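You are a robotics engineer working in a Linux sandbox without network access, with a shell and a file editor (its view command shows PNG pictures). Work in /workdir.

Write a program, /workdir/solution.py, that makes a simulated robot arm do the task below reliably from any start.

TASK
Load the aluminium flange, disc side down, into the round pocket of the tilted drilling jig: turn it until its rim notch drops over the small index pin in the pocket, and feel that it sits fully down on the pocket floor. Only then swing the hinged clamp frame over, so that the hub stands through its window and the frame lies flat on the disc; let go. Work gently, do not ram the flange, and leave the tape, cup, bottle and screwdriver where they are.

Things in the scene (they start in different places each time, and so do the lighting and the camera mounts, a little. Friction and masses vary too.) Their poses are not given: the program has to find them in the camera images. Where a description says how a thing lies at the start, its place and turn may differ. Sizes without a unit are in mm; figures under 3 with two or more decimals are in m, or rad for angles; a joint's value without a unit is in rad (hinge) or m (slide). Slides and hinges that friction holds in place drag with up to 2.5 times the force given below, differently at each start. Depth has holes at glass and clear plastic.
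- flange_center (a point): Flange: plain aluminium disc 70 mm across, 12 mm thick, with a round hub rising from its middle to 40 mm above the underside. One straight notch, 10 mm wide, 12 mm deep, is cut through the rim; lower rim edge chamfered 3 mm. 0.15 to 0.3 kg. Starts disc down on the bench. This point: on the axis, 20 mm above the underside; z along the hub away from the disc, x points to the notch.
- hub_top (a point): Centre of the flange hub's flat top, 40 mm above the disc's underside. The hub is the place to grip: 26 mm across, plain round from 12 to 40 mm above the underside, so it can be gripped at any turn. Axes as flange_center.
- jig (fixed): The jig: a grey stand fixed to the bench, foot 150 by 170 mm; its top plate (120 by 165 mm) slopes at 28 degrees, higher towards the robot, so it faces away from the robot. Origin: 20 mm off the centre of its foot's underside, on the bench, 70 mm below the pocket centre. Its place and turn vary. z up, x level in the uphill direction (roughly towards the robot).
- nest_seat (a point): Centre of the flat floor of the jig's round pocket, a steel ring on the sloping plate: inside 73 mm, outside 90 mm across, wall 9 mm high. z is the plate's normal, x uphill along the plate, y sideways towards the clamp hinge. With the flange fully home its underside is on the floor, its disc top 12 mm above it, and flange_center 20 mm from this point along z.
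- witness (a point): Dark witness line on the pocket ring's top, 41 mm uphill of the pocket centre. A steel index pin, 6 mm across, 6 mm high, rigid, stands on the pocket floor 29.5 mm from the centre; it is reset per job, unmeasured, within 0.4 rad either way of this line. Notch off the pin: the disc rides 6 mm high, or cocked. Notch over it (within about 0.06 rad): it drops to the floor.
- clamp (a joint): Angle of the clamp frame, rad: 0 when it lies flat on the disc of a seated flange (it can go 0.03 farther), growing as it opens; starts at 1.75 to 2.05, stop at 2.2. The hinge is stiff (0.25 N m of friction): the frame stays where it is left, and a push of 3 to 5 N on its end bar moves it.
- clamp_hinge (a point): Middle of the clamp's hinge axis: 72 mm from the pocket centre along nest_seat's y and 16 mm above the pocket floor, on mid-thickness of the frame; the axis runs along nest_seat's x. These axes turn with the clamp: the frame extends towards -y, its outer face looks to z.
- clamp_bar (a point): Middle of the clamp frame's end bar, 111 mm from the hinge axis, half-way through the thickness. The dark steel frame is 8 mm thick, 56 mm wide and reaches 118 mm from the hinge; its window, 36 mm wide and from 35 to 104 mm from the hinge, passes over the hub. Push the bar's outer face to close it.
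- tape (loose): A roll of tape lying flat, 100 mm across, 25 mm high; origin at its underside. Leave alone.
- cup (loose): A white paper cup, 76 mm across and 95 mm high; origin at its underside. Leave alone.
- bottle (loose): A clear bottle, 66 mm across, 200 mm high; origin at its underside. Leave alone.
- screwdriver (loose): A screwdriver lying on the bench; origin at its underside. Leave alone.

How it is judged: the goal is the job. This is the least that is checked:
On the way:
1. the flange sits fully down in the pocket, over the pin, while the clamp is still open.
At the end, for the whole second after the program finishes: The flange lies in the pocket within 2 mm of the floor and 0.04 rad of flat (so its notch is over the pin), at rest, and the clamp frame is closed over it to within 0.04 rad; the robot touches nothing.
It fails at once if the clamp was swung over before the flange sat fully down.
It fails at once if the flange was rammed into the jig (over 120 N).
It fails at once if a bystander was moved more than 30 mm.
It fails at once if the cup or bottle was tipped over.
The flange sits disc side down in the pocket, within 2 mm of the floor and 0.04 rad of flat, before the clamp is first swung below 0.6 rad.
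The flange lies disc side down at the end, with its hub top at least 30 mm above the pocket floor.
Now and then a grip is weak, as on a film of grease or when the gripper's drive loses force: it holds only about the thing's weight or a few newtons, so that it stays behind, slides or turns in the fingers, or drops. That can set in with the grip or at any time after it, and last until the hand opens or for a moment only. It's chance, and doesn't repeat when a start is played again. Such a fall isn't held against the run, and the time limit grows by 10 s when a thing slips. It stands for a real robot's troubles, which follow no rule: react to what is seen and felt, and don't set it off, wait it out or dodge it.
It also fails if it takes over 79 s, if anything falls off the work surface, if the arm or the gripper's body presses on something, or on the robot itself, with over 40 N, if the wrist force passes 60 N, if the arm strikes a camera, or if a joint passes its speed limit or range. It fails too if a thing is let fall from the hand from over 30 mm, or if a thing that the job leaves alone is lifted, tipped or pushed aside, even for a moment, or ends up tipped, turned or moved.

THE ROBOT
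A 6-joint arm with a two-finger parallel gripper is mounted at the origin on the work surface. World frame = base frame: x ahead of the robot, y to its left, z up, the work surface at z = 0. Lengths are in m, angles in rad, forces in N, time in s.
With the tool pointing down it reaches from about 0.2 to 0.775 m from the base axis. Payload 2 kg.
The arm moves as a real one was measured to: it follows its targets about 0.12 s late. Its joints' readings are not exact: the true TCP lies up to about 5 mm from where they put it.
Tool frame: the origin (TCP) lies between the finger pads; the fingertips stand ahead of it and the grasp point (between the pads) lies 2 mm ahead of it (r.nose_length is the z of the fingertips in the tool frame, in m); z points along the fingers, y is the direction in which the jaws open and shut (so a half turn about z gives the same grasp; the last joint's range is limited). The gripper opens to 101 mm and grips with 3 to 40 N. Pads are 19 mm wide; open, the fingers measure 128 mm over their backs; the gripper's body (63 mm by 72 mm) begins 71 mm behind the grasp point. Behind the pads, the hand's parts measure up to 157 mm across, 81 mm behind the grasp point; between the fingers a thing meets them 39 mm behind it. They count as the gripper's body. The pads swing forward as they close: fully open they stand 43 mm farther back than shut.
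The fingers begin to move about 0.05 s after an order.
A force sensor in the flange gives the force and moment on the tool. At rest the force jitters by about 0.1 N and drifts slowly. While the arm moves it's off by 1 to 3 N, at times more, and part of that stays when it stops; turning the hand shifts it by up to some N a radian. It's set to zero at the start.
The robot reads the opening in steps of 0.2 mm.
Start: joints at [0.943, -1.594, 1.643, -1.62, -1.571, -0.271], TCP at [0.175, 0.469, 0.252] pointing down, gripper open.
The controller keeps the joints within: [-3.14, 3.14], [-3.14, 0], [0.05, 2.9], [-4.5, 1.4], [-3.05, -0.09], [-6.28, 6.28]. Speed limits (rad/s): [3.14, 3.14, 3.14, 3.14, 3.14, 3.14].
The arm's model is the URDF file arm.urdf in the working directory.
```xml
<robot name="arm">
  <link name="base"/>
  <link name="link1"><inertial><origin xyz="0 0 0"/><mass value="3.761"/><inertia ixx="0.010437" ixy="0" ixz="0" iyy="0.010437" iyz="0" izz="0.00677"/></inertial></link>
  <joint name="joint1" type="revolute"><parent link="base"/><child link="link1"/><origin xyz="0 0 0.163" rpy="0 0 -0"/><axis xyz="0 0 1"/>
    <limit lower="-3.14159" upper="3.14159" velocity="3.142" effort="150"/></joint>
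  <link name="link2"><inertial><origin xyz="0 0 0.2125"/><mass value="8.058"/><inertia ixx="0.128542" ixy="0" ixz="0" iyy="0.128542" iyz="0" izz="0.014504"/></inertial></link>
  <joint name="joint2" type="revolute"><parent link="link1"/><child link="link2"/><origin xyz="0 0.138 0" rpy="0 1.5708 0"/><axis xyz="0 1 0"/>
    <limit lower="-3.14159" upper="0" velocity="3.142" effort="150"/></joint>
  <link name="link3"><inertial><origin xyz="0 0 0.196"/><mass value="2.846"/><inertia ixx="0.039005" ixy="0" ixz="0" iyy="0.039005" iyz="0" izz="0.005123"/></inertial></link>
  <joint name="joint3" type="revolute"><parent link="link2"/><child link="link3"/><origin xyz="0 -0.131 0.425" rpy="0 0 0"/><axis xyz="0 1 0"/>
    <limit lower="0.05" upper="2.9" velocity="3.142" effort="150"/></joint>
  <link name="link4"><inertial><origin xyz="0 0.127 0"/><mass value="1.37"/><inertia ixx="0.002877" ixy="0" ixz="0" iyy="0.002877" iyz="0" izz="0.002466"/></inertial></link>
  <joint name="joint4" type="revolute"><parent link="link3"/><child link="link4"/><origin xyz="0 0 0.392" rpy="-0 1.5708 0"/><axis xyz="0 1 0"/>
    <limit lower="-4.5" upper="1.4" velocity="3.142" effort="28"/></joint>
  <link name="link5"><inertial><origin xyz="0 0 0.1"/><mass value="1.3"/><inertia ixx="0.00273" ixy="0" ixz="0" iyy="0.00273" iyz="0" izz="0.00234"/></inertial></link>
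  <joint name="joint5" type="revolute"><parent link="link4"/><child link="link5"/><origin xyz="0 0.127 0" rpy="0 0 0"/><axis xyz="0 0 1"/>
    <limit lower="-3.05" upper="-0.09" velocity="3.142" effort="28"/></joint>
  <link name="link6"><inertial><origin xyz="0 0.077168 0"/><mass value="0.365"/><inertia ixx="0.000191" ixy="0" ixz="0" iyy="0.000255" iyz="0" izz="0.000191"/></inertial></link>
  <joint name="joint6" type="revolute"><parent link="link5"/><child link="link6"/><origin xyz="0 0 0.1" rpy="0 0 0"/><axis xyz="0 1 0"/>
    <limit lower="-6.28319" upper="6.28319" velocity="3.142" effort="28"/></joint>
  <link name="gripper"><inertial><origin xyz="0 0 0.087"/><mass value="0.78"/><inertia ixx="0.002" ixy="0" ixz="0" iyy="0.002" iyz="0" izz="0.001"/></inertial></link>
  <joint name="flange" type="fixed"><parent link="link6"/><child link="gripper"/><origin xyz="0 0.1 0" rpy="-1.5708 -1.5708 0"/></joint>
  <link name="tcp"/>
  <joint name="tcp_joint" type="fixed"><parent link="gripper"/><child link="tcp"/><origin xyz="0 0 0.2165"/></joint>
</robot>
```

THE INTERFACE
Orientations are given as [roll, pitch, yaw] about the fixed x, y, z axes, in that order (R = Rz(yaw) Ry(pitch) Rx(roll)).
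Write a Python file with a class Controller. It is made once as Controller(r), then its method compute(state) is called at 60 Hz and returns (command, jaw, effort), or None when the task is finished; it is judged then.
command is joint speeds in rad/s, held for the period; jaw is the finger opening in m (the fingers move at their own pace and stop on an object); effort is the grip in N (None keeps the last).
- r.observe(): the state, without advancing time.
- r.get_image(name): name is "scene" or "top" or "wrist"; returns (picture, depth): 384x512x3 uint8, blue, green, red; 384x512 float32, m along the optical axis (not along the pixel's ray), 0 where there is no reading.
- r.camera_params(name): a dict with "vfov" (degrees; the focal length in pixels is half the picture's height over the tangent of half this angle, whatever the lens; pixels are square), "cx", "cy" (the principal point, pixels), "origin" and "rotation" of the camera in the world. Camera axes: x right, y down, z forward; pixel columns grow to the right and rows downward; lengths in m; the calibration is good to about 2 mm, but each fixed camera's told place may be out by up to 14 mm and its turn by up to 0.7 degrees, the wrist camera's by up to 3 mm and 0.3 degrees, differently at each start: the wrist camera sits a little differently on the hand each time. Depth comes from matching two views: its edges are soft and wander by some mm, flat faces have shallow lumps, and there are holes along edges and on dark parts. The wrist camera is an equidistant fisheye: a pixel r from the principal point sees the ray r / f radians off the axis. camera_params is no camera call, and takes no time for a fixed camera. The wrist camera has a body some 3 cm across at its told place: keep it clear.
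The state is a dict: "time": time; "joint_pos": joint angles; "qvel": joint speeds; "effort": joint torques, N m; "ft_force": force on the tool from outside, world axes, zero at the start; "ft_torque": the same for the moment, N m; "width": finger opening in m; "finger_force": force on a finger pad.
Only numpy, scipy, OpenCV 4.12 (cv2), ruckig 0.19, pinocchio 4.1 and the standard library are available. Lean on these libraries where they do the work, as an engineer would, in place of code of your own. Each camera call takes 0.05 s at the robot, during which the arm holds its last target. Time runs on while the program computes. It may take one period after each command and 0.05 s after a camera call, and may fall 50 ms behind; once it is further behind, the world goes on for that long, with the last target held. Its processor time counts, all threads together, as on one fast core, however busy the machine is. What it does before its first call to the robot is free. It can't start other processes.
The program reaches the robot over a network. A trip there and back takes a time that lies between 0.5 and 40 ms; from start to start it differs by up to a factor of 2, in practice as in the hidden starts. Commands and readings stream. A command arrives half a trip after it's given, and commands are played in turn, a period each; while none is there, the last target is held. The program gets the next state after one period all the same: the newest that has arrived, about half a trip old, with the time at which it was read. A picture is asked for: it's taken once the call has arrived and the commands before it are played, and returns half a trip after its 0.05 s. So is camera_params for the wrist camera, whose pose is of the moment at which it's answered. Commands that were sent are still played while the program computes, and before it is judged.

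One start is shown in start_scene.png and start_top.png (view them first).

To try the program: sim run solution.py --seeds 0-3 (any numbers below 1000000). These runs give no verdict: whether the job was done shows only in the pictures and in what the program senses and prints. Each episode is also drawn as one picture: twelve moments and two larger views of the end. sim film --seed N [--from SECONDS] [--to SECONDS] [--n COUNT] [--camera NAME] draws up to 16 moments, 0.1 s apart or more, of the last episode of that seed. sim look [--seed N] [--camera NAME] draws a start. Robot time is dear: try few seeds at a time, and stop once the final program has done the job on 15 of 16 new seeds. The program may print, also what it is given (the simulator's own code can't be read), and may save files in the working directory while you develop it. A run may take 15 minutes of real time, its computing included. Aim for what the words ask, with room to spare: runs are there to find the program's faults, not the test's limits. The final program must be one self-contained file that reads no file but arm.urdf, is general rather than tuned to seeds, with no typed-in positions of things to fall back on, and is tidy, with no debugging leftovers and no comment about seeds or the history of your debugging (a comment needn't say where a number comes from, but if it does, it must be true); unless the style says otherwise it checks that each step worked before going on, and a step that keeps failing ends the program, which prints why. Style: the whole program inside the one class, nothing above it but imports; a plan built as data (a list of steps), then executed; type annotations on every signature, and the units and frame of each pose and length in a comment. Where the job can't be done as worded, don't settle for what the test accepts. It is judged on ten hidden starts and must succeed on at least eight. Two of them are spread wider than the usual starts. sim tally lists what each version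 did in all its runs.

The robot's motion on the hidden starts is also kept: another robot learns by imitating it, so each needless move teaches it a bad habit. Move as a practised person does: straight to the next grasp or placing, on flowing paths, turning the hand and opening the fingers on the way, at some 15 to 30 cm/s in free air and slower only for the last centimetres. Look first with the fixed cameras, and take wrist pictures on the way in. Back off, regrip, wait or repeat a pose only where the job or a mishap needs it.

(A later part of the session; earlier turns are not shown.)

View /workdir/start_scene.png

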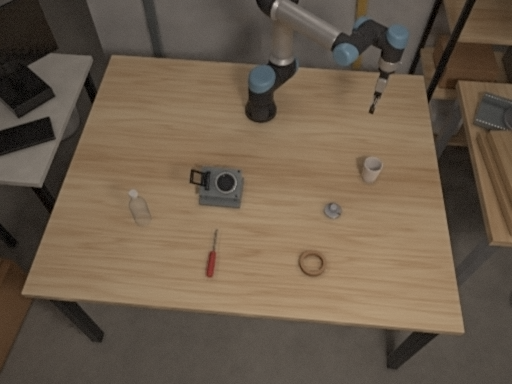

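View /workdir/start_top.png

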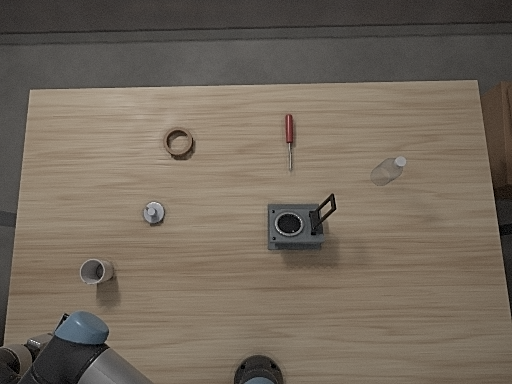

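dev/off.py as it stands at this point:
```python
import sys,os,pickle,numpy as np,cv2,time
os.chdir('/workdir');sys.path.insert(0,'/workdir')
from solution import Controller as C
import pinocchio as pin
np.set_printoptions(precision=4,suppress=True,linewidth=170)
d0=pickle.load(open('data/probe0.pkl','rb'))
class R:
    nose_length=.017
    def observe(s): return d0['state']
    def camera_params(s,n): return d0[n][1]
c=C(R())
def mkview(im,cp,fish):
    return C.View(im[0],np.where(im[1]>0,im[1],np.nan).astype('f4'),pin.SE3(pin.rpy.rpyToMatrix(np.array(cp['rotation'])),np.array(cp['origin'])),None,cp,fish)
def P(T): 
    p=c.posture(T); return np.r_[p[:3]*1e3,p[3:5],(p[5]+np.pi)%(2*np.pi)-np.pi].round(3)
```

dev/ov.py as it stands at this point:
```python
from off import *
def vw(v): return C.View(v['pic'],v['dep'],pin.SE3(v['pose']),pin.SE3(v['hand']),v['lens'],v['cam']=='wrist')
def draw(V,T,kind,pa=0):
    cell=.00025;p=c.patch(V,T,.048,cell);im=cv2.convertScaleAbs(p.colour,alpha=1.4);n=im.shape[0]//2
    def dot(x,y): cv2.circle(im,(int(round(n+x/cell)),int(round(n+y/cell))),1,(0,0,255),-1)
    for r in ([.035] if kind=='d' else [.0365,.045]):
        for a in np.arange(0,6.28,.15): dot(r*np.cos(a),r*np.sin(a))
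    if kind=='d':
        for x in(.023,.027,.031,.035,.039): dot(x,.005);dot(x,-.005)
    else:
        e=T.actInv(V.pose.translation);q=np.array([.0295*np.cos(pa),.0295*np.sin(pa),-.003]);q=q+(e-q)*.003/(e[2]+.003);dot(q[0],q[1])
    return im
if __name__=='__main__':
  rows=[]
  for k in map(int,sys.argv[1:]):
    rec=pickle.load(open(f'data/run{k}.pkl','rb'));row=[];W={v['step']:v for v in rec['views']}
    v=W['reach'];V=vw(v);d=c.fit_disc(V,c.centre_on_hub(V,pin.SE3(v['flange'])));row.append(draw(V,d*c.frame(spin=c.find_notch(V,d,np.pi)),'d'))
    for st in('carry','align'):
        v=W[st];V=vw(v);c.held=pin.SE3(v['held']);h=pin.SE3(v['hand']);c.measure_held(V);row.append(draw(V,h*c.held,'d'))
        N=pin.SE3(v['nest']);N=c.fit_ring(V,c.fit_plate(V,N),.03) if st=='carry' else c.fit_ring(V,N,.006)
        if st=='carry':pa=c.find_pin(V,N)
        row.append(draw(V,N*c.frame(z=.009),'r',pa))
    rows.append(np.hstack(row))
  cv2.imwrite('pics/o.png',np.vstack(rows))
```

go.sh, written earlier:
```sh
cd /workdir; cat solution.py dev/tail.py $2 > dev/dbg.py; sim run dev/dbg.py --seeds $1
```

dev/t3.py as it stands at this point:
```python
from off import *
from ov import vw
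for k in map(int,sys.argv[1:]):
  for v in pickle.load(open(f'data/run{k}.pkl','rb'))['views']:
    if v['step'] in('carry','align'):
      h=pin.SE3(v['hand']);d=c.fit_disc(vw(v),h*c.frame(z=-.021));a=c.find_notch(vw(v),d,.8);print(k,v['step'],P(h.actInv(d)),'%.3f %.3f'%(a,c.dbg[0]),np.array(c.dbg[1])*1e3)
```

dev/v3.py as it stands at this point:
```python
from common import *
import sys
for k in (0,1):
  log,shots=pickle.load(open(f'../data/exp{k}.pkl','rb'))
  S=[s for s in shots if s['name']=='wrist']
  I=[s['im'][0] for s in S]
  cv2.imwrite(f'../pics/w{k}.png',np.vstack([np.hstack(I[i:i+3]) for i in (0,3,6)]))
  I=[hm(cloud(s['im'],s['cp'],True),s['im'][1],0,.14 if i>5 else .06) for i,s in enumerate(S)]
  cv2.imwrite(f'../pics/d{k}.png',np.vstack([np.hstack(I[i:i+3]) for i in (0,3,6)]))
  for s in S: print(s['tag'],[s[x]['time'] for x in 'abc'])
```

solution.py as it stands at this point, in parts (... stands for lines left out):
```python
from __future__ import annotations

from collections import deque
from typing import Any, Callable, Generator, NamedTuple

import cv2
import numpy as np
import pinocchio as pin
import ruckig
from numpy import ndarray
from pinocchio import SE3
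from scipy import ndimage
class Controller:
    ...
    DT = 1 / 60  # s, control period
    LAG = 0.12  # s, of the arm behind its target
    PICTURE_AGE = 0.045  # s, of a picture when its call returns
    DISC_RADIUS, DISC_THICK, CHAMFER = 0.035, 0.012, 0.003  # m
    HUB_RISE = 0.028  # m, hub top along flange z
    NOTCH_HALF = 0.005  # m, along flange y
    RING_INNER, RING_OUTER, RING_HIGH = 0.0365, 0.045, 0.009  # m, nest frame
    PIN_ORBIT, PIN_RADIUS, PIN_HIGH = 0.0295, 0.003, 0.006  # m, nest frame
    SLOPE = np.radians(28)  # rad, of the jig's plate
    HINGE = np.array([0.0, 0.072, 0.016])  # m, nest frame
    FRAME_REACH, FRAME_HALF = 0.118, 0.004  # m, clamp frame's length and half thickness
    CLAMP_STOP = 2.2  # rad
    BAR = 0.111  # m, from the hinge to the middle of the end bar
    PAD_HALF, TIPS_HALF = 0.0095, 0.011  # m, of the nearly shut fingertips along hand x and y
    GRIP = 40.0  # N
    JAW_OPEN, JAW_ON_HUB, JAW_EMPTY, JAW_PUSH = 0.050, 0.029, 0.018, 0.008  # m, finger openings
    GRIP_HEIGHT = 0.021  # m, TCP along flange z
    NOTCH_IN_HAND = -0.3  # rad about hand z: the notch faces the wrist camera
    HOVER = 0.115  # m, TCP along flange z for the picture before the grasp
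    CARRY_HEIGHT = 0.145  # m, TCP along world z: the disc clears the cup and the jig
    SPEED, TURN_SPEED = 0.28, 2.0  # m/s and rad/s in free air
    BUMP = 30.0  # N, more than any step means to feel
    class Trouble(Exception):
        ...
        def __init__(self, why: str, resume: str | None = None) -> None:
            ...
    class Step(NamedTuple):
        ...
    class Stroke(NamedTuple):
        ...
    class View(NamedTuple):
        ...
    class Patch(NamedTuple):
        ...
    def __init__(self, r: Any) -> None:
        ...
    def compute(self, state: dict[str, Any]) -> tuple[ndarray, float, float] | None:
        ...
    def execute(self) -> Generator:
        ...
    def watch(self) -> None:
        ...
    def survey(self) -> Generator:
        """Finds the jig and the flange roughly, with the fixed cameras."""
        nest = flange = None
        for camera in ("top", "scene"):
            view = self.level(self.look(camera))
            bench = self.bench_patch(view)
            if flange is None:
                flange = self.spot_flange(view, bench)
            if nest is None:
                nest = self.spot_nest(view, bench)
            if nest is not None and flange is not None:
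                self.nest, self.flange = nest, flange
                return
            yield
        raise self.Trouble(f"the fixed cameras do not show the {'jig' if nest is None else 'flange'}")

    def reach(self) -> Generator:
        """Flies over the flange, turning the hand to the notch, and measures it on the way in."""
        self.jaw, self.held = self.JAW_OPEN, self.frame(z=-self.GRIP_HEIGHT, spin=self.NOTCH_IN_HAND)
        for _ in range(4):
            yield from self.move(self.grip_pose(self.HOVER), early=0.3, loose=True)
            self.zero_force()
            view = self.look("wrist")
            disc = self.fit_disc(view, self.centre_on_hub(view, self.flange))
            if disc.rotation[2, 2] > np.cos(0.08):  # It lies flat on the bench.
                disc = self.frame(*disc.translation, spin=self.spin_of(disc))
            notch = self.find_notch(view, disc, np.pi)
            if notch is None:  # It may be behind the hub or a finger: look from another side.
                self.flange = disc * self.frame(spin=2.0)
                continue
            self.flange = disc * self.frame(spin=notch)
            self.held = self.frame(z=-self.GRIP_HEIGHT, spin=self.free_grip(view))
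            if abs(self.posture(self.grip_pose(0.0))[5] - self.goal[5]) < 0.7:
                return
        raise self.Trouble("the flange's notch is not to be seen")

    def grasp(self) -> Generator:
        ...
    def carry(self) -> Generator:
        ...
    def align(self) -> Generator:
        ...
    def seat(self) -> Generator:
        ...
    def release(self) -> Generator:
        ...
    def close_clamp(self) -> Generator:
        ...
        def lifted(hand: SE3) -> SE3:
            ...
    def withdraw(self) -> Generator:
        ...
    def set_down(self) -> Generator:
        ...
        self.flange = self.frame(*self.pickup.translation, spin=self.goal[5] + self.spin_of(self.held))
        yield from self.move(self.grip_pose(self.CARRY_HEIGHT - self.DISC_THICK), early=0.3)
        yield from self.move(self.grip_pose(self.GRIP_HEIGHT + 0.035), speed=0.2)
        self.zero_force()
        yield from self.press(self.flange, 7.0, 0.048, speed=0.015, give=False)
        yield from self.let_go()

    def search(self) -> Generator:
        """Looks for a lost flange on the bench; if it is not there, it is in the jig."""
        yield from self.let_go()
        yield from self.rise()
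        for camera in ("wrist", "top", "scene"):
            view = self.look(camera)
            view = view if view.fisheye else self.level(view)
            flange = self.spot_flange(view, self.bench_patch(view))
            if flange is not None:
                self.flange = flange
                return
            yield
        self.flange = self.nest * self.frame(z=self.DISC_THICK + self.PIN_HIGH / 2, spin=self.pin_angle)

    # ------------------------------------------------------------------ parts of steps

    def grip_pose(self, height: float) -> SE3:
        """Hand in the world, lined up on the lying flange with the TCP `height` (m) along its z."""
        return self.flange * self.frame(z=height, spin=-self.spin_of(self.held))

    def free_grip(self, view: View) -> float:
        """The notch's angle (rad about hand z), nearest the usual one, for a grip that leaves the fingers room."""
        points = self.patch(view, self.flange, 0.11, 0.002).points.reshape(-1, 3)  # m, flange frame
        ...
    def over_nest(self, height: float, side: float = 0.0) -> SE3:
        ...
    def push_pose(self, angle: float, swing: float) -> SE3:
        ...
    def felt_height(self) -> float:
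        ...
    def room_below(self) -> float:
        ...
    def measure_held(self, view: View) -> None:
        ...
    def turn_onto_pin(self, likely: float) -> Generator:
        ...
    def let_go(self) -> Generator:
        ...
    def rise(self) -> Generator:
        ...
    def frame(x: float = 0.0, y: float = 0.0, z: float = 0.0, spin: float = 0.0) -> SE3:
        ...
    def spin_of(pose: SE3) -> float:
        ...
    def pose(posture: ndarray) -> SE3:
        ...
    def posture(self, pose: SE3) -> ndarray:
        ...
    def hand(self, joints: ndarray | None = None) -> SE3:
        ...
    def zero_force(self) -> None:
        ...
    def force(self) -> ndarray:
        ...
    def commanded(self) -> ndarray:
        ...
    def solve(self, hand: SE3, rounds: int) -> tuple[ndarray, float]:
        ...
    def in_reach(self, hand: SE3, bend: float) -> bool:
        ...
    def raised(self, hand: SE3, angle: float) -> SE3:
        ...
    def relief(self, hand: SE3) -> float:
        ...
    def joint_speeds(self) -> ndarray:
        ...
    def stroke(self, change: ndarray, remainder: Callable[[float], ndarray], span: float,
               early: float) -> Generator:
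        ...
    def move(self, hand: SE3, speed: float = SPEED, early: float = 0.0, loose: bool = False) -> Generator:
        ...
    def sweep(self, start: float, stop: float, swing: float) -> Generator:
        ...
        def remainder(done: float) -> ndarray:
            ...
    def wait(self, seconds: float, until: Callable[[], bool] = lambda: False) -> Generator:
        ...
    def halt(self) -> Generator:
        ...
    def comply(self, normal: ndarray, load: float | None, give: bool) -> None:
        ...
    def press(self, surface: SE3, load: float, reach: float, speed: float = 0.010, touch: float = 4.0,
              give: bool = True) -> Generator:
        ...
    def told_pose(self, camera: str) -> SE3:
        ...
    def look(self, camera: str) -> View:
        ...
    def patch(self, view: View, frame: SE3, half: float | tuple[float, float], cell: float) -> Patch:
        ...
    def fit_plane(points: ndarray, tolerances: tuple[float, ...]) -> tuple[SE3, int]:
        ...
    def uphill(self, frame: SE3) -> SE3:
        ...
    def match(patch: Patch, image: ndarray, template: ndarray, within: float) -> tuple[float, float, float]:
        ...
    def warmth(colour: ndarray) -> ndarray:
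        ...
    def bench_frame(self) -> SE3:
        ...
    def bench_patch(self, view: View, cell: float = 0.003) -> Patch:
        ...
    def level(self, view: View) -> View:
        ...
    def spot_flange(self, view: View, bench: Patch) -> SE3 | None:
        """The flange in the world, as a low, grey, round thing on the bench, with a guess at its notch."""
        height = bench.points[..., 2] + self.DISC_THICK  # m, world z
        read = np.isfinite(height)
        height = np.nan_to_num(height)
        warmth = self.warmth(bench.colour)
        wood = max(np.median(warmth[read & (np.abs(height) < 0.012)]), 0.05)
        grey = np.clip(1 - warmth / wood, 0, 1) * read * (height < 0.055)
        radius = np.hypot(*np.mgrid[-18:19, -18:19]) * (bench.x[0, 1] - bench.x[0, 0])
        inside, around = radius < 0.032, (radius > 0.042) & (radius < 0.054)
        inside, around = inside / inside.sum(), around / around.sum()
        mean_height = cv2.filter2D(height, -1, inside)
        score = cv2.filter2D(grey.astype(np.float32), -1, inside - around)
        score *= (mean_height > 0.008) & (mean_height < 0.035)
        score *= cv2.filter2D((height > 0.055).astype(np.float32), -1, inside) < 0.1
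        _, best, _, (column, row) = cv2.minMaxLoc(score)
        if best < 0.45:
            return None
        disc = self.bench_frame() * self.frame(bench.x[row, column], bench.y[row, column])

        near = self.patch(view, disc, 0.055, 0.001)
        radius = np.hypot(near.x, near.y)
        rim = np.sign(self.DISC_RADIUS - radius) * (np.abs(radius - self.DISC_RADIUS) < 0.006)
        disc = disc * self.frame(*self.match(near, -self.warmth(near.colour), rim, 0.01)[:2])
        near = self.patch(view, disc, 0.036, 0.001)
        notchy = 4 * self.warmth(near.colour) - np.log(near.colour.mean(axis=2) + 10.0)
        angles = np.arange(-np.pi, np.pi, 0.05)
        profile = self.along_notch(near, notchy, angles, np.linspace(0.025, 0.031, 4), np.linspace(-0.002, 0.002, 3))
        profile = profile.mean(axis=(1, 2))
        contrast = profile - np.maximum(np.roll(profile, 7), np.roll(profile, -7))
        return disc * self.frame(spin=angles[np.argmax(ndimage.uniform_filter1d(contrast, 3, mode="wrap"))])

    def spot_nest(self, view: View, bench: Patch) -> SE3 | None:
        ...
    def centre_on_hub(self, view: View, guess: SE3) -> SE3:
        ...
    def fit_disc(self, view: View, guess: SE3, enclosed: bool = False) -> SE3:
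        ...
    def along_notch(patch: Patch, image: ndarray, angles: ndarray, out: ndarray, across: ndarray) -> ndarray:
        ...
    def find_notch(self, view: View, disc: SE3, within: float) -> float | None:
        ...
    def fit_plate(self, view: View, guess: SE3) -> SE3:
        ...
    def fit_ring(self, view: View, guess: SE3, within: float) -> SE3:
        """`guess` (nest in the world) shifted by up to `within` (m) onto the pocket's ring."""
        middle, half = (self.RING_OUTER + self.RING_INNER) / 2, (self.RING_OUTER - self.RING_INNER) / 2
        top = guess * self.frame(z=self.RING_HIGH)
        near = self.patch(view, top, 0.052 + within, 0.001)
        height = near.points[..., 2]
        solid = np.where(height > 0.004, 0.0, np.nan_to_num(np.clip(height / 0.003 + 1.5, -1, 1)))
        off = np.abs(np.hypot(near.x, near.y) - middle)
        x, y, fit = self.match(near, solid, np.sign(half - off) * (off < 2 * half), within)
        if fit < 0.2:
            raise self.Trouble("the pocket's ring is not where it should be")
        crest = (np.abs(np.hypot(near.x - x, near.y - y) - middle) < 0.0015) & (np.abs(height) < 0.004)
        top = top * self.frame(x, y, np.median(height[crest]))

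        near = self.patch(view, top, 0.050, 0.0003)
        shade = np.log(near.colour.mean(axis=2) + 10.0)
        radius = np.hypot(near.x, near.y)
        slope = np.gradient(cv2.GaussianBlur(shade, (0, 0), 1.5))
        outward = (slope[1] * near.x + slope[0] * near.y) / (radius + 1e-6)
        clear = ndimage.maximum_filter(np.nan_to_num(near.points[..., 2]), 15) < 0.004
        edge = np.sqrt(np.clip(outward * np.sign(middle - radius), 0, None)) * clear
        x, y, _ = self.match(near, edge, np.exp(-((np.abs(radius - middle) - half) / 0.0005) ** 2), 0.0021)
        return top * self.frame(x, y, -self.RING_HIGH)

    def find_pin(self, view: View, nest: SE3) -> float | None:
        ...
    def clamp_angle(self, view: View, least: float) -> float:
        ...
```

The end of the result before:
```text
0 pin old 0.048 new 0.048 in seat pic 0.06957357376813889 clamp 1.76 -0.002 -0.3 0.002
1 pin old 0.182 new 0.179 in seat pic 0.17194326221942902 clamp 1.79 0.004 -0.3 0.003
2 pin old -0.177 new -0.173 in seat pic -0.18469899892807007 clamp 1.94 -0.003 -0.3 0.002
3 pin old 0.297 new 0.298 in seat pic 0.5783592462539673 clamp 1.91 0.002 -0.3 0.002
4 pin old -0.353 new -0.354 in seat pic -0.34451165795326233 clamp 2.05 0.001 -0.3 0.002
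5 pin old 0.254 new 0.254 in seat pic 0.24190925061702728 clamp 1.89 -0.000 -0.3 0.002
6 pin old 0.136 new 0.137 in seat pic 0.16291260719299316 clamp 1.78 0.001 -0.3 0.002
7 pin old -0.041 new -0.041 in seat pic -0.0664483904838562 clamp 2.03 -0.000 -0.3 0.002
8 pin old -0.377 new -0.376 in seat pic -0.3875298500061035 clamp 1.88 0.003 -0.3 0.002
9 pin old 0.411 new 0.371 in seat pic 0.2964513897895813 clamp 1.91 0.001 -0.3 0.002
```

```bash
cd /workdir/dev; cat > t7.py <<'E'
from off import *
from ov import *
om=c.match;L=[]
def m(*a):
    r=om(*a);L.append(r);return r
c.match=m
for k in map(int,sys.argv[1:]):
    W={v['step']:v for v in pickle.load(open(f'data/run{k}.pkl','rb'))['views']};o=[]
    for st in('carry','align'):
        v=W[st];V=vw(v);N=pin.SE3(v['nest']);N=c.fit_ring(V,c.fit_plate(V,N),.035) if st=='carry' else c.fit_ring(V,N,.006)
        p=c.patch(V,N*c.frame(.0405,0,.009),(.002,.006),.0001);g=cv2.GaussianBlur(p.colour.mean((1,2))[:,None],(1,0),0,sigmaY=6)[:,0]
        o.append('%s fit %.2f refine %.1f %.1f witness y %.1f'%(st,L[-2][2],L[-1][0]*1e3,L[-1][1]*1e3,p.y[g[20:-20].argmin()+20,0]*1e3))
    print(k,*o,sep=' | ')
E
python3 t7.py 0 1 2 3 4 5 6 7 8 9
```

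```text
0 | carry fit 0.66 refine -1.8 0.3 witness y 0.5 | align fit 0.42 refine -0.9 0.6 witness y 0.7
1 | carry fit 0.64 refine -1.5 1.8 witness y 0.4 | align fit 0.42 refine -0.9 -0.3 witness y -0.4
2 | carry fit 0.67 refine -1.2 2.1 witness y 1.4 | align fit 0.42 refine -1.2 0.3 witness y 0.3
3 | carry fit 0.71 refine -0.9 0.3 witness y 0.2 | align fit 0.44 refine -0.3 -0.3 witness y 1.0
4 | carry fit 0.75 refine -0.9 0.9 witness y 0.6 | align fit 0.39 refine -1.5 -0.3 witness y 0.6
5 | carry fit 0.60 refine -0.9 0.3 witness y 1.3 | align fit 0.46 refine -1.2 0.6 witness y 0.7
6 | carry fit 0.72 refine -0.9 0.9 witness y -0.1 | align fit 0.44 refine -0.6 0.6 witness y 0.5
7 | carry fit 0.65 refine -0.9 0.9 witness y 0.9 | align fit 0.42 refine -0.3 0.9 witness y 0.6
8 | carry fit 0.75 refine -0.3 1.2 witness y 0.8 | align fit 0.43 refine -0.6 0.9 witness y 0.2
9 | carry fit 0.74 refine -1.2 2.1 witness y 0.9 | align fit 0.46 refine -0.9 0.9 witness y 1.5
```

```bash
cd /workdir; sed -i 's/near = self.patch(view, top, 0.050, 0.0003)/near = self.patch(view, top, 0.051, 0.0003)/; s/\/ 0.0005) \*\* 2), 0.0021)/\/ 0.0005) ** 2), 0.003)/' solution.py
cat > dev/injA.py <<'E'

D=Controller
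class Controller(D):   # wrong pin angle: must be found by feel
    def find_pin(s,v,n): return super().find_pin(v,n)+0.13
E
cat > dev/injB.py <<'E'

D=Controller
class Controller(D):   # stays behind; then reported as slid; then dropped on the pin
    n=0
    def carry(s):
        s.n+=1
        if s.n==1:
            s.jaw=.032
            yield from s.move(s.pose(s.goal)*s.frame(z=.11),early=.5); s.jaw=0.
            yield from s.move(s.over_nest(.045,side=-.075))
        yield from super().carry()
        if s.n==2: raise s.Trouble('injected slide')
        if s.n==3: s.pin_angle+=.3
    def seat(s):
        if s.n==3:
            yield from s.wait(.3); s.jaw=.045; yield from s.wait(.6)
            yield from s.move(s.pose(s.goal)*s.frame(z=.04)); s.jaw=0.; yield from s.wait(1)
        yield from super().seat()
E
cat > dev/injC.py <<'E'

D=Controller
class Controller(D):   # wrong first notch guess, sideways grip, 3 mm aim error
    def spot_flange(s,v,b): return super().spot_flange(v,b)*s.frame(spin=2.8)
    def free_grip(s,v): return -1.7
    def fit_ring(s,v,g,w): return super().fit_ring(v,g,w)*s.frame(-.003 if w<.01 else 0,0)
E
cat > dev/injD.py <<'E'

D=Controller
class Controller(D):   # feeble first grip, with a wrong pin angle
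    n=0
    def carry(s):
        s.n+=1
        if s.n==1: s.GRIP=3.
        yield from super().carry()
        if s.n==1: s.pin_angle-=.12
    def let_go(s):
        s.GRIP=40.; yield from super().let_go()
E
sh dev/go.sh 8 dev/injA.py; sh dev/go.sh 12 dev/injB.py; sh dev/go.sh 13 dev/injC.py; sh dev/go.sh 14 dev/injD.py
```

```text
seed 8: ran (18.0 s)
  peaks (forces smoothed over 0.04 s; joint_speed as a share of its limit): {'wrist_N': 17.07, 'joint_speed': 0.71}
  printed:
      survey [525.0 136.0 12.0 | 0.000 0.000 1.758] [620.4 -82.3 73.5 | -0.126 0.472 -2.882] clamp 0.00
      reach [523.4 142.0 16.4 | 0.000 0.000 1.780]
      carry held [0.5 -0.1 -21.8 | 0.000 0.000 -0.264] nest [622.5 -75.2 73.9 | -0.093 0.473 -2.948] pin -0.169
      align held [0.5 -0.1 -21.9 | 0.000 0.000 -0.250] nest [622.0 -75.5 74.3 | -0.093 0.473 -2.948] pin -0.169
      seen [-0.0 -0.0 17.5 | -0.009 -0.001 -0.169]
    The flange rides 5 mm high: turning it to find the pin.
      seen [-0.0 -0.0 12.1 | -0.006 0.006 -0.267]
      felt 0.1 [1.9 0.7 4.4]
      clamp 0.000 2.0
      clamp 0.005 55.6
    The flange is seated and the clamp is closed.
      run 10 survey@0.0 reach@0.0 grasp@2.1 carry@3.5 align@5.2 seat@6.6 release@10.4 close clamp@10.6 withdraw@15.8
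seed 8 drawn, picture: /workdir/pics/film_16_8.png
1 run
seed 12: stopped at 30.67 s: the force at the wrist passed 60 N (30.67 s)
  peaks (forces smoothed over 0.04 s; joint_speed as a share of its limit): {'wrist_N': 60.24, 'joint_speed': 0.76}
  printed:
      survey [523.0 288.0 12.0 | 0.000 0.000 0.258] [594.5 -75.6 72.6 | 0.117 0.474 2.899] clamp 0.00
      reach [532.0 289.1 18.9 | 0.000 0.000 0.238]
    3.8 s, carry: the flange slipped out of the fingers
      reach [531.2 289.0 18.6 | 0.000 0.000 0.246]
    9.3 s, carry: injected slide
      reach [531.6 288.3 19.3 | 0.000 0.000 2.898]
      carry held [-0.1 -0.5 -22.2 | 0.000 0.000 -0.274] nest [603.0 -77.6 77.3 | 0.107 0.467 2.917] pin 0.628
      align held [0.3 -0.6 -22.1 | 0.000 0.000 -0.257] nest [603.1 -78.3 76.5 | 0.107 0.467 2.917] pin 0.628
    24.4 s, seat: the flange slipped out of the fingers
    26.0 s, reach: no hub stands where the flange should be
    28.5 s, reach: no hub stands where the flange should be
    30.4 s, reach: no hub stands where the flange should be
seed 12 drawn, picture: /workdir/pics/film_17_12.png
1 run
seed 13: ran (16.88 s)
  peaks (forces smoothed over 0.04 s; joint_speed as a share of its limit): {'wrist_N': 17.27, 'joint_speed': 0.62}
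  printed:
      survey [464.0 371.0 12.0 | 0.000 0.000 -1.375] [566.3 -100.9 72.4 | 0.063 0.485 3.012] clamp 0.00
      reach [463.4 367.2 17.1 | 0.000 0.000 2.142]
      carry held [-0.3 -2.0 -21.5 | 0.000 0.000 -1.683] nest [568.5 -111.7 75.4 | 0.078 0.478 2.980] pin 0.309
      align held [0.2 -2.0 -21.7 | 0.000 0.000 -1.705] nest [570.7 -112.1 73.8 | 0.078 0.478 2.980] pin 0.309
      seen [-0.0 -0.0 12.1 | -0.003 -0.004 0.309]
      felt 0.2 [-0.8  0.2  4.3]
      clamp 0.000 -0.6
      clamp -0.004 56.1
    The flange is seated and the clamp is closed.
      run 11 survey@0.0 reach@0.0 grasp@2.5 carry@3.9 align@6.2 seat@7.7 release@9.2 close clamp@9.4 withdraw@14.7
seed 13 drawn, picture: /workdir/pics/film_18_13.png
1 run
seed 14: ran (15.71 s)
  peaks (forces smoothed over 0.04 s; joint_speed as a share of its limit): {'wrist_N': 15.61, 'joint_speed': 0.7}
  printed:
      survey [583.0 390.0 12.0 | 0.000 0.000 -0.792] [468.9 22.1 72.0 | -0.148 0.466 -2.833] clamp 0.00
      reach [595.0 373.7 14.8 | 0.000 0.000 -0.827]
      carry held [-3.6 -1.5 -20.3 | 0.000 0.000 -0.217] nest [473.4 7.9 72.8 | -0.123 0.467 -2.883] pin -0.140
      align held [-3.1 -1.6 -20.3 | 0.000 0.000 -0.268] nest [474.5 8.3 72.2 | -0.123 0.467 -2.883] pin -0.140
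      seen [-0.0 0.0 12.2 | 0.004 0.004 -0.140]
      felt -0.1 [ 2.  -1.4  4.2]
      clamp 0.000 -0.5
      clamp -0.001 57.0
    The flange is seated and the clamp is closed.
      run 12 survey@0.0 reach@0.0 grasp@1.9 carry@3.3 align@5.2 seat@6.7 release@8.2 close clamp@8.4 withdraw@13.5
seed 14 drawn, picture: /workdir/pics/film_19_14.png
1 run
```

View /workdir/pics/film_17_12.png

```bash
cd /workdir; sim film --seed 12 --from 22.5 --to 30.6 --n 16 --camera wrist
```

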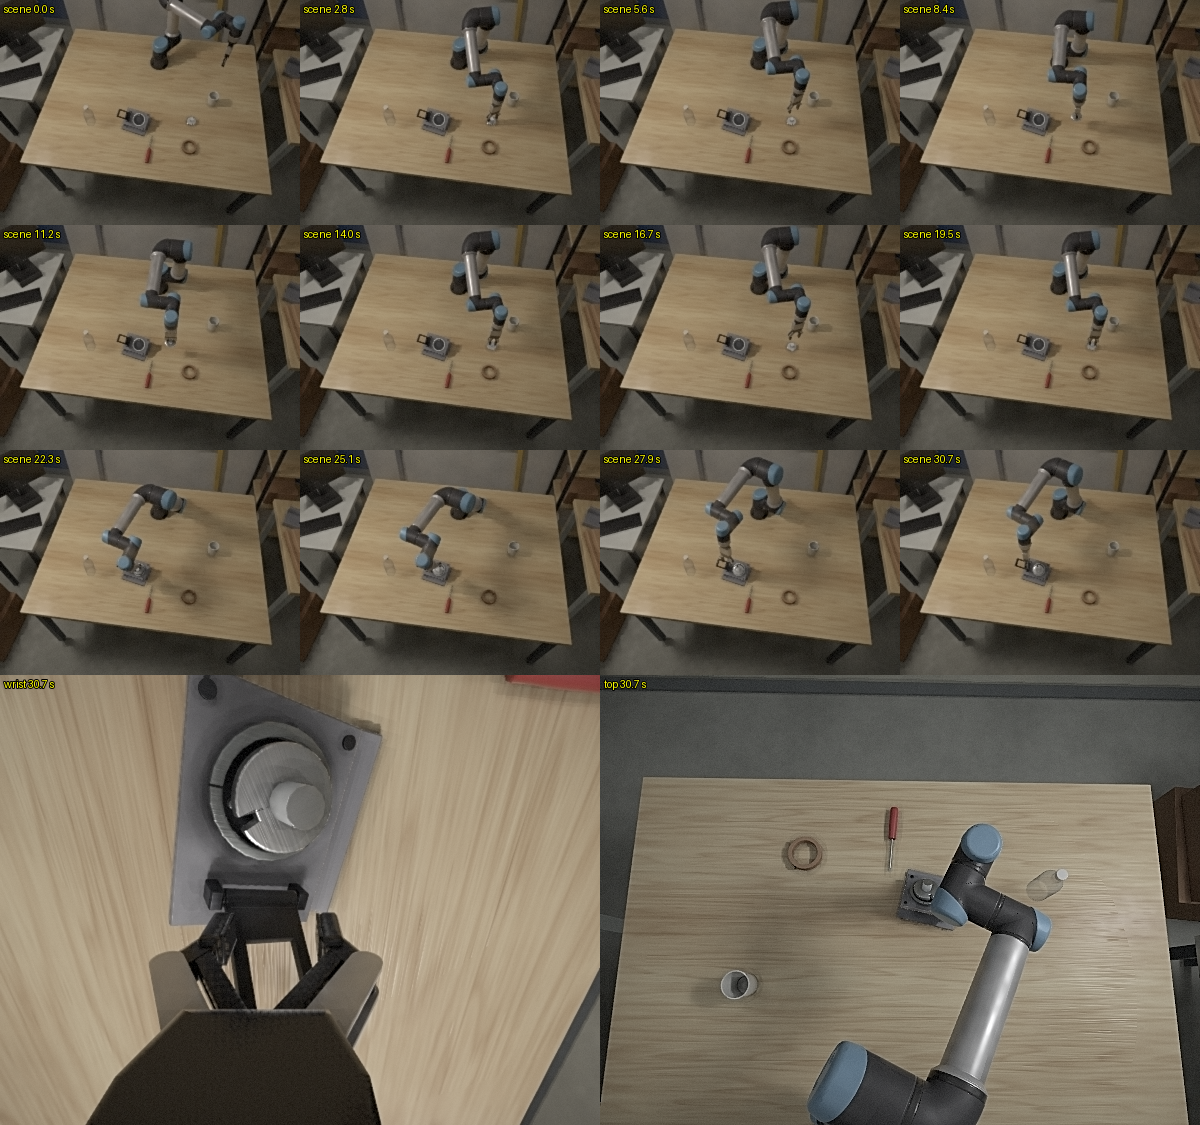

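```text
picture: /workdir/pics/part_2_12.png
```

```bash
cd /workdir; python3 - <<'E'
s=open('solution.py').read()
def rep(a,b,n=1):
    global s
    assert s.count(a)>=1,a
    s=s.replace(a,b)
def cut(a,b,new):
    global s
    i=s.index(a);j=s.index(b,i) if b else len(s);s=s[:i]+new+s[j:]
cut("        nest = flange = None","    def reach(",'''        nest = None
        for camera in ("top", "scene"):
            view = self.level(self.look(camera))
            bench = self.bench_patch(view)
            if nest is None:
                nest = self.spot_nest(view, bench)
            if nest is not None:
                self.nest = nest
                if (flange := self.spot_flange(view, bench)) is not None:
                    self.flange = flange
                    return
            yield
        raise self.Trouble(f"the fixed cameras do not show the {'jig' if nest is None else 'flange'}")

''')
cut("    def search(","    # ------------------------------------------------------------------ parts",'''    def search(self) -> Generator:
        """Looks for a lost flange on the jig, then on the bench; failing that, the next look is over the jig."""
        yield from self.let_go()
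        yield from self.rise()
        self.flange = self.nest * self.frame(z=self.DISC_THICK + self.PIN_HIGH / 2, spin=self.pin_angle)
        view = self.look("wrist")
        with suppress(self.Trouble):
            self.flange = self.fit_disc(view, self.centre_on_hub(view, self.flange))
            return
        for camera in ("wrist", "top", "scene"):
            yield
            if camera != "wrist":
                view = self.level(self.look(camera))
            if (flange := self.spot_flange(view, self.bench_patch(view))) is not None:
                self.flange = flange
                return

''')
rep("from typing","from contextlib import suppress\nfrom typing")
rep('''        grey = np.clip(1 - warmth / wood, 0, 1) * read * (height < 0.055)
''','''        grey = np.clip(1 - warmth / wood, 0, 1) * read * (height < 0.055)
        foot = self.frame(*self.nest.translation, spin=self.spin_of(self.nest)) * self.frame(y=0.02)
        foot = self.bench_frame().actInv(foot)
        from_foot = (bench.points - foot.translation) @ foot.rotation  # m, from the middle of the jig's foot
        grey *= ~np.all(np.abs(from_foot[..., :2]) < self.FOOT_HALF + 0.008, axis=2)
''')
rep("        if best < 0.45:","        self.dbg=best\n        if best < 0.45:")
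rep("    HINGE =","    FOOT_HALF = np.array([0.075, 0.085])  # m, of the jig's foot, level uphill and sideways\n    HINGE =")
open('solution.py','w').write(s)
E
cd dev; cat > t8.py <<'E'
from off import *
from ov import *
def both(V,fixed):
    V=c.level(V) if fixed else V;b=c.bench_patch(V);f=c.spot_flange(V,b);s1=c.dbg
    if f is None: return '%.2f'%s1
    m=np.hypot(b.x+.48-f.translation[0],b.y-f.translation[1])<.05;b.points[m]=np.nan;g=c.spot_flange(V,b)
    return '%.2f (second %.2f)'%(s1,c.dbg)+(' at %s'%P(f)[:2] if not fixed else '')
for k in range(13):
    W=pickle.load(open(f'data/run{k}.pkl','rb'))['views'];c.nest=pin.SE3(W[-1]['nest'])
    print(k,*[v['step']+' '+both(vw(v),v['cam']!='wrist') for v in W],sep=' | ')
for k in(0,1):
  log,shots=pickle.load(open(f'data/exp{k}.pkl','rb'));s=shots[1];V=mkview(s['im'],s['cp'],False);L=c.level(V);c.nest=c.spot_nest(L,c.bench_patch(L));print('scene',both(V,1))
E
python3 t8.py
```

```text
0 | survey 0.85 (second 0.06) | reach 0.77 (second 0.09) at [393. 277.] | carry 0.06 | align 0.08 | seat 0.06 | withdraw 0.07
1 | survey 0.88 (second 0.05) | reach 0.86 (second 0.04) at [561. 176.] | carry 0.12 | align 0.07 | seat 0.08 | withdraw 0.07
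2 | survey 0.95 (second 0.04) | reach 0.88 (second 0.10) at [575. 369.] | carry 0.04 | align 0.03 | seat 0.02 | withdraw 0.06
3 | survey 0.84 (second 0.17) | reach 0.80 (second 0.02) at [549. 180.] | carry 0.17 | align 0.08 | seat 0.08 | withdraw 0.17
4 | survey 0.88 (second 0.13) | reach 0.89 (second 0.03) at [379. 197.] | carry 0.02 | align 0.03 | seat 0.02 | withdraw 0.04
5 | survey 0.96 (second 0.06) | reach 0.86 (second 0.04) at [426. 184.] | carry 0.08 | align 0.06 | seat 0.05 | withdraw 0.32
6 | survey 0.91 (second 0.04) | reach 0.87 (second 0.06) at [536. 252.] | carry 0.06 | align 0.07 | seat 0.07 | withdraw 0.10
7 | survey 0.91 (second 0.20) | reach 0.84 (second 0.05) at [456. 120.] | carry 0.10 | align 0.06 | seat 0.03 | withdraw 0.10
8 | survey 0.87 (second 0.10) | reach 0.72 (second 0.04) at [541. 380.] | carry 0.04 | align 0.03 | seat 0.03 | withdraw 0.09
9 | survey 0.90 (second 0.05) | reach 0.86 (second 0.07) at [409. 209.] | carry 0.06 | align 0.08 | seat 0.07 | withdraw 0.23
10 | survey 0.93 (second 0.16) | reach 0.92 (second 0.08) at [525. 140.] | carry 0.11 | align 0.05 | seat 0.06 | seat 0.05 | withdraw 0.09
11 | survey 0.83 (second 0.05) | reach 0.84 (second 0.06) at [466. 364.] | reach 0.86 (second 0.06) at [464. 368.] | carry 0.06 | align 0.07 | seat 0.05 | withdraw 0.08
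12 | survey 0.96 (second 0.11) | reach 0.89 (second 0.30) at [594. 374.] | carry 0.42 | align 0.18 | seat 0.23 | withdraw 0.09
scene 0.65 (second 0.09)
scene 0.69 (second 0.11)
```

```bash
cd /workdir; sed -i '/self.dbg=best/d; s/if best < 0.45:/if best < 0.5:/' solution.py
cat > dev/injB.py <<'E'

D=Controller
class Controller(D):   # dropped on the pin
    n=0
    def carry(s):
        s.n+=1
        yield from super().carry()
        if s.n==1: s.pin_angle+=.3
    def seat(s):
        if s.n==1:
            yield from s.wait(.3); s.jaw=.045; yield from s.wait(.6)
            yield from s.move(s.pose(s.goal)*s.frame(z=.04)); s.jaw=0.; yield from s.wait(1)
        yield from super().seat()
E
cat > dev/injE.py <<'E'

D=Controller
class Controller(D):   # flange left close beside the jig
    n=0
    def carry(s):
        s.n+=1
        yield from super().carry()
        if s.n==1:
            p=s.nest.act(np.array([0,-.108,0.]));z=s.pickup.translation[2];sp=s.spin_of(s.nest)+1.57
            yield from s.move(s.frame(p[0],p[1],.15,sp)); yield from s.move(s.frame(p[0],p[1],z+.024,sp),speed=.12); yield from s.wait(.3)
            s.holding=False; s.jaw=.04; yield from s.wait(.5); yield from s.move(s.frame(p[0],p[1],.15,sp))
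            s.NOTCH_IN_HAND=-.3; raise s.Trouble('injected drop','search')
    def free_grip(s,v):
        a=super().free_grip(v); print('  free grip',a)
        return -1.7 if s.n==0 else a
E
sh dev/go.sh 12 dev/injB.py; sh dev/go.sh 15 dev/injE.py
```

```text
seed 12: ran (19.8 s)
  peaks (forces smoothed over 0.04 s; joint_speed as a share of its limit): {'wrist_N': 17.19, 'joint_speed': 0.76}
  printed:
      survey [523.0 288.0 12.0 | 0.000 0.000 0.258] [594.5 -75.6 72.6 | 0.117 0.474 2.899] clamp 0.00
      reach [532.0 289.1 18.9 | 0.000 0.000 0.238]
    3.6 s, carry: the flange slipped out of the fingers
      reach [531.7 288.1 18.7 | 0.000 0.000 0.283]
      carry held [0.3 -0.6 -21.6 | 0.000 0.000 -0.318] nest [603.6 -76.1 77.1 | 0.108 0.467 2.914] pin 0.340
      align held [0.3 -0.6 -21.8 | 0.000 0.000 -0.284] nest [602.8 -78.2 76.7 | 0.108 0.467 2.914] pin 0.340
      seen [-0.0 -0.0 12.4 | -0.007 0.014 0.340]
      felt 0.1 [1.1 0.2 3. ]
      clamp 0.000 -1.2
      clamp 0.008 54.6
    The flange is seated and the clamp is closed.
      run 13 survey@0.0 reach@0.0 grasp@1.8 carry@3.2 search@3.9 reach@5.1 grasp@5.6 carry@7.0 align@9.2 seat@10.6 release@12.1 close clamp@12.3 withdraw@17.6
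seed 12 drawn, picture: /workdir/pics/film_20_12.png
1 run
seed 15: ran (27.45 s, 0.06 s of it while the program computed)
  peaks (forces smoothed over 0.04 s; joint_speed as a share of its limit): {'wrist_N': 16.89, 'joint_speed': 0.74}
  printed:
      survey [466.0 173.0 12.0 | 0.000 0.000 0.658] [489.2 -77.2 71.7 | 0.157 0.463 2.815] clamp 0.00
      free grip -0.3
      free grip -0.3
      reach [458.2 172.8 15.7 | 0.000 0.000 0.653]
    10.2 s, carry: injected drop
      free grip -0.9000000000000001
      reach [522.7 18.4 15.4 | 0.000 0.000 2.639]
      carry held [0.6 2.4 -20.8 | 0.000 0.000 -0.906] nest [484.5 -82.7 72.6 | 0.155 0.455 2.813] pin -0.004
      align held [0.6 2.4 -20.8 | 0.000 0.000 -0.911] nest [483.2 -83.2 72.7 | 0.155 0.455 2.813] pin -0.004
      seen [0.0 -0.0 18.1 | -0.004 0.012 -0.004]
    The flange rides 6 mm high: turning it to find the pin.
      seen [0.0 -0.0 12.3 | -0.000 0.011 -0.063]
      felt 0.4 [ 1.9 -0.   5.6]
      clamp 0.000 -1.6
      clamp 0.002 56.1
    The flange is seated and the clamp is closed.
      run 14 survey@0.0 reach@0.0 grasp@2.8 carry@4.2 search@10.2 reach@11.0 grasp@11.9 carry@13.4 align@14.8 seat@16.2 release@19.8 close clamp@20.0 withdraw@25.2
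seed 15 drawn, picture: /workdir/pics/film_21_15.png
1 run
```

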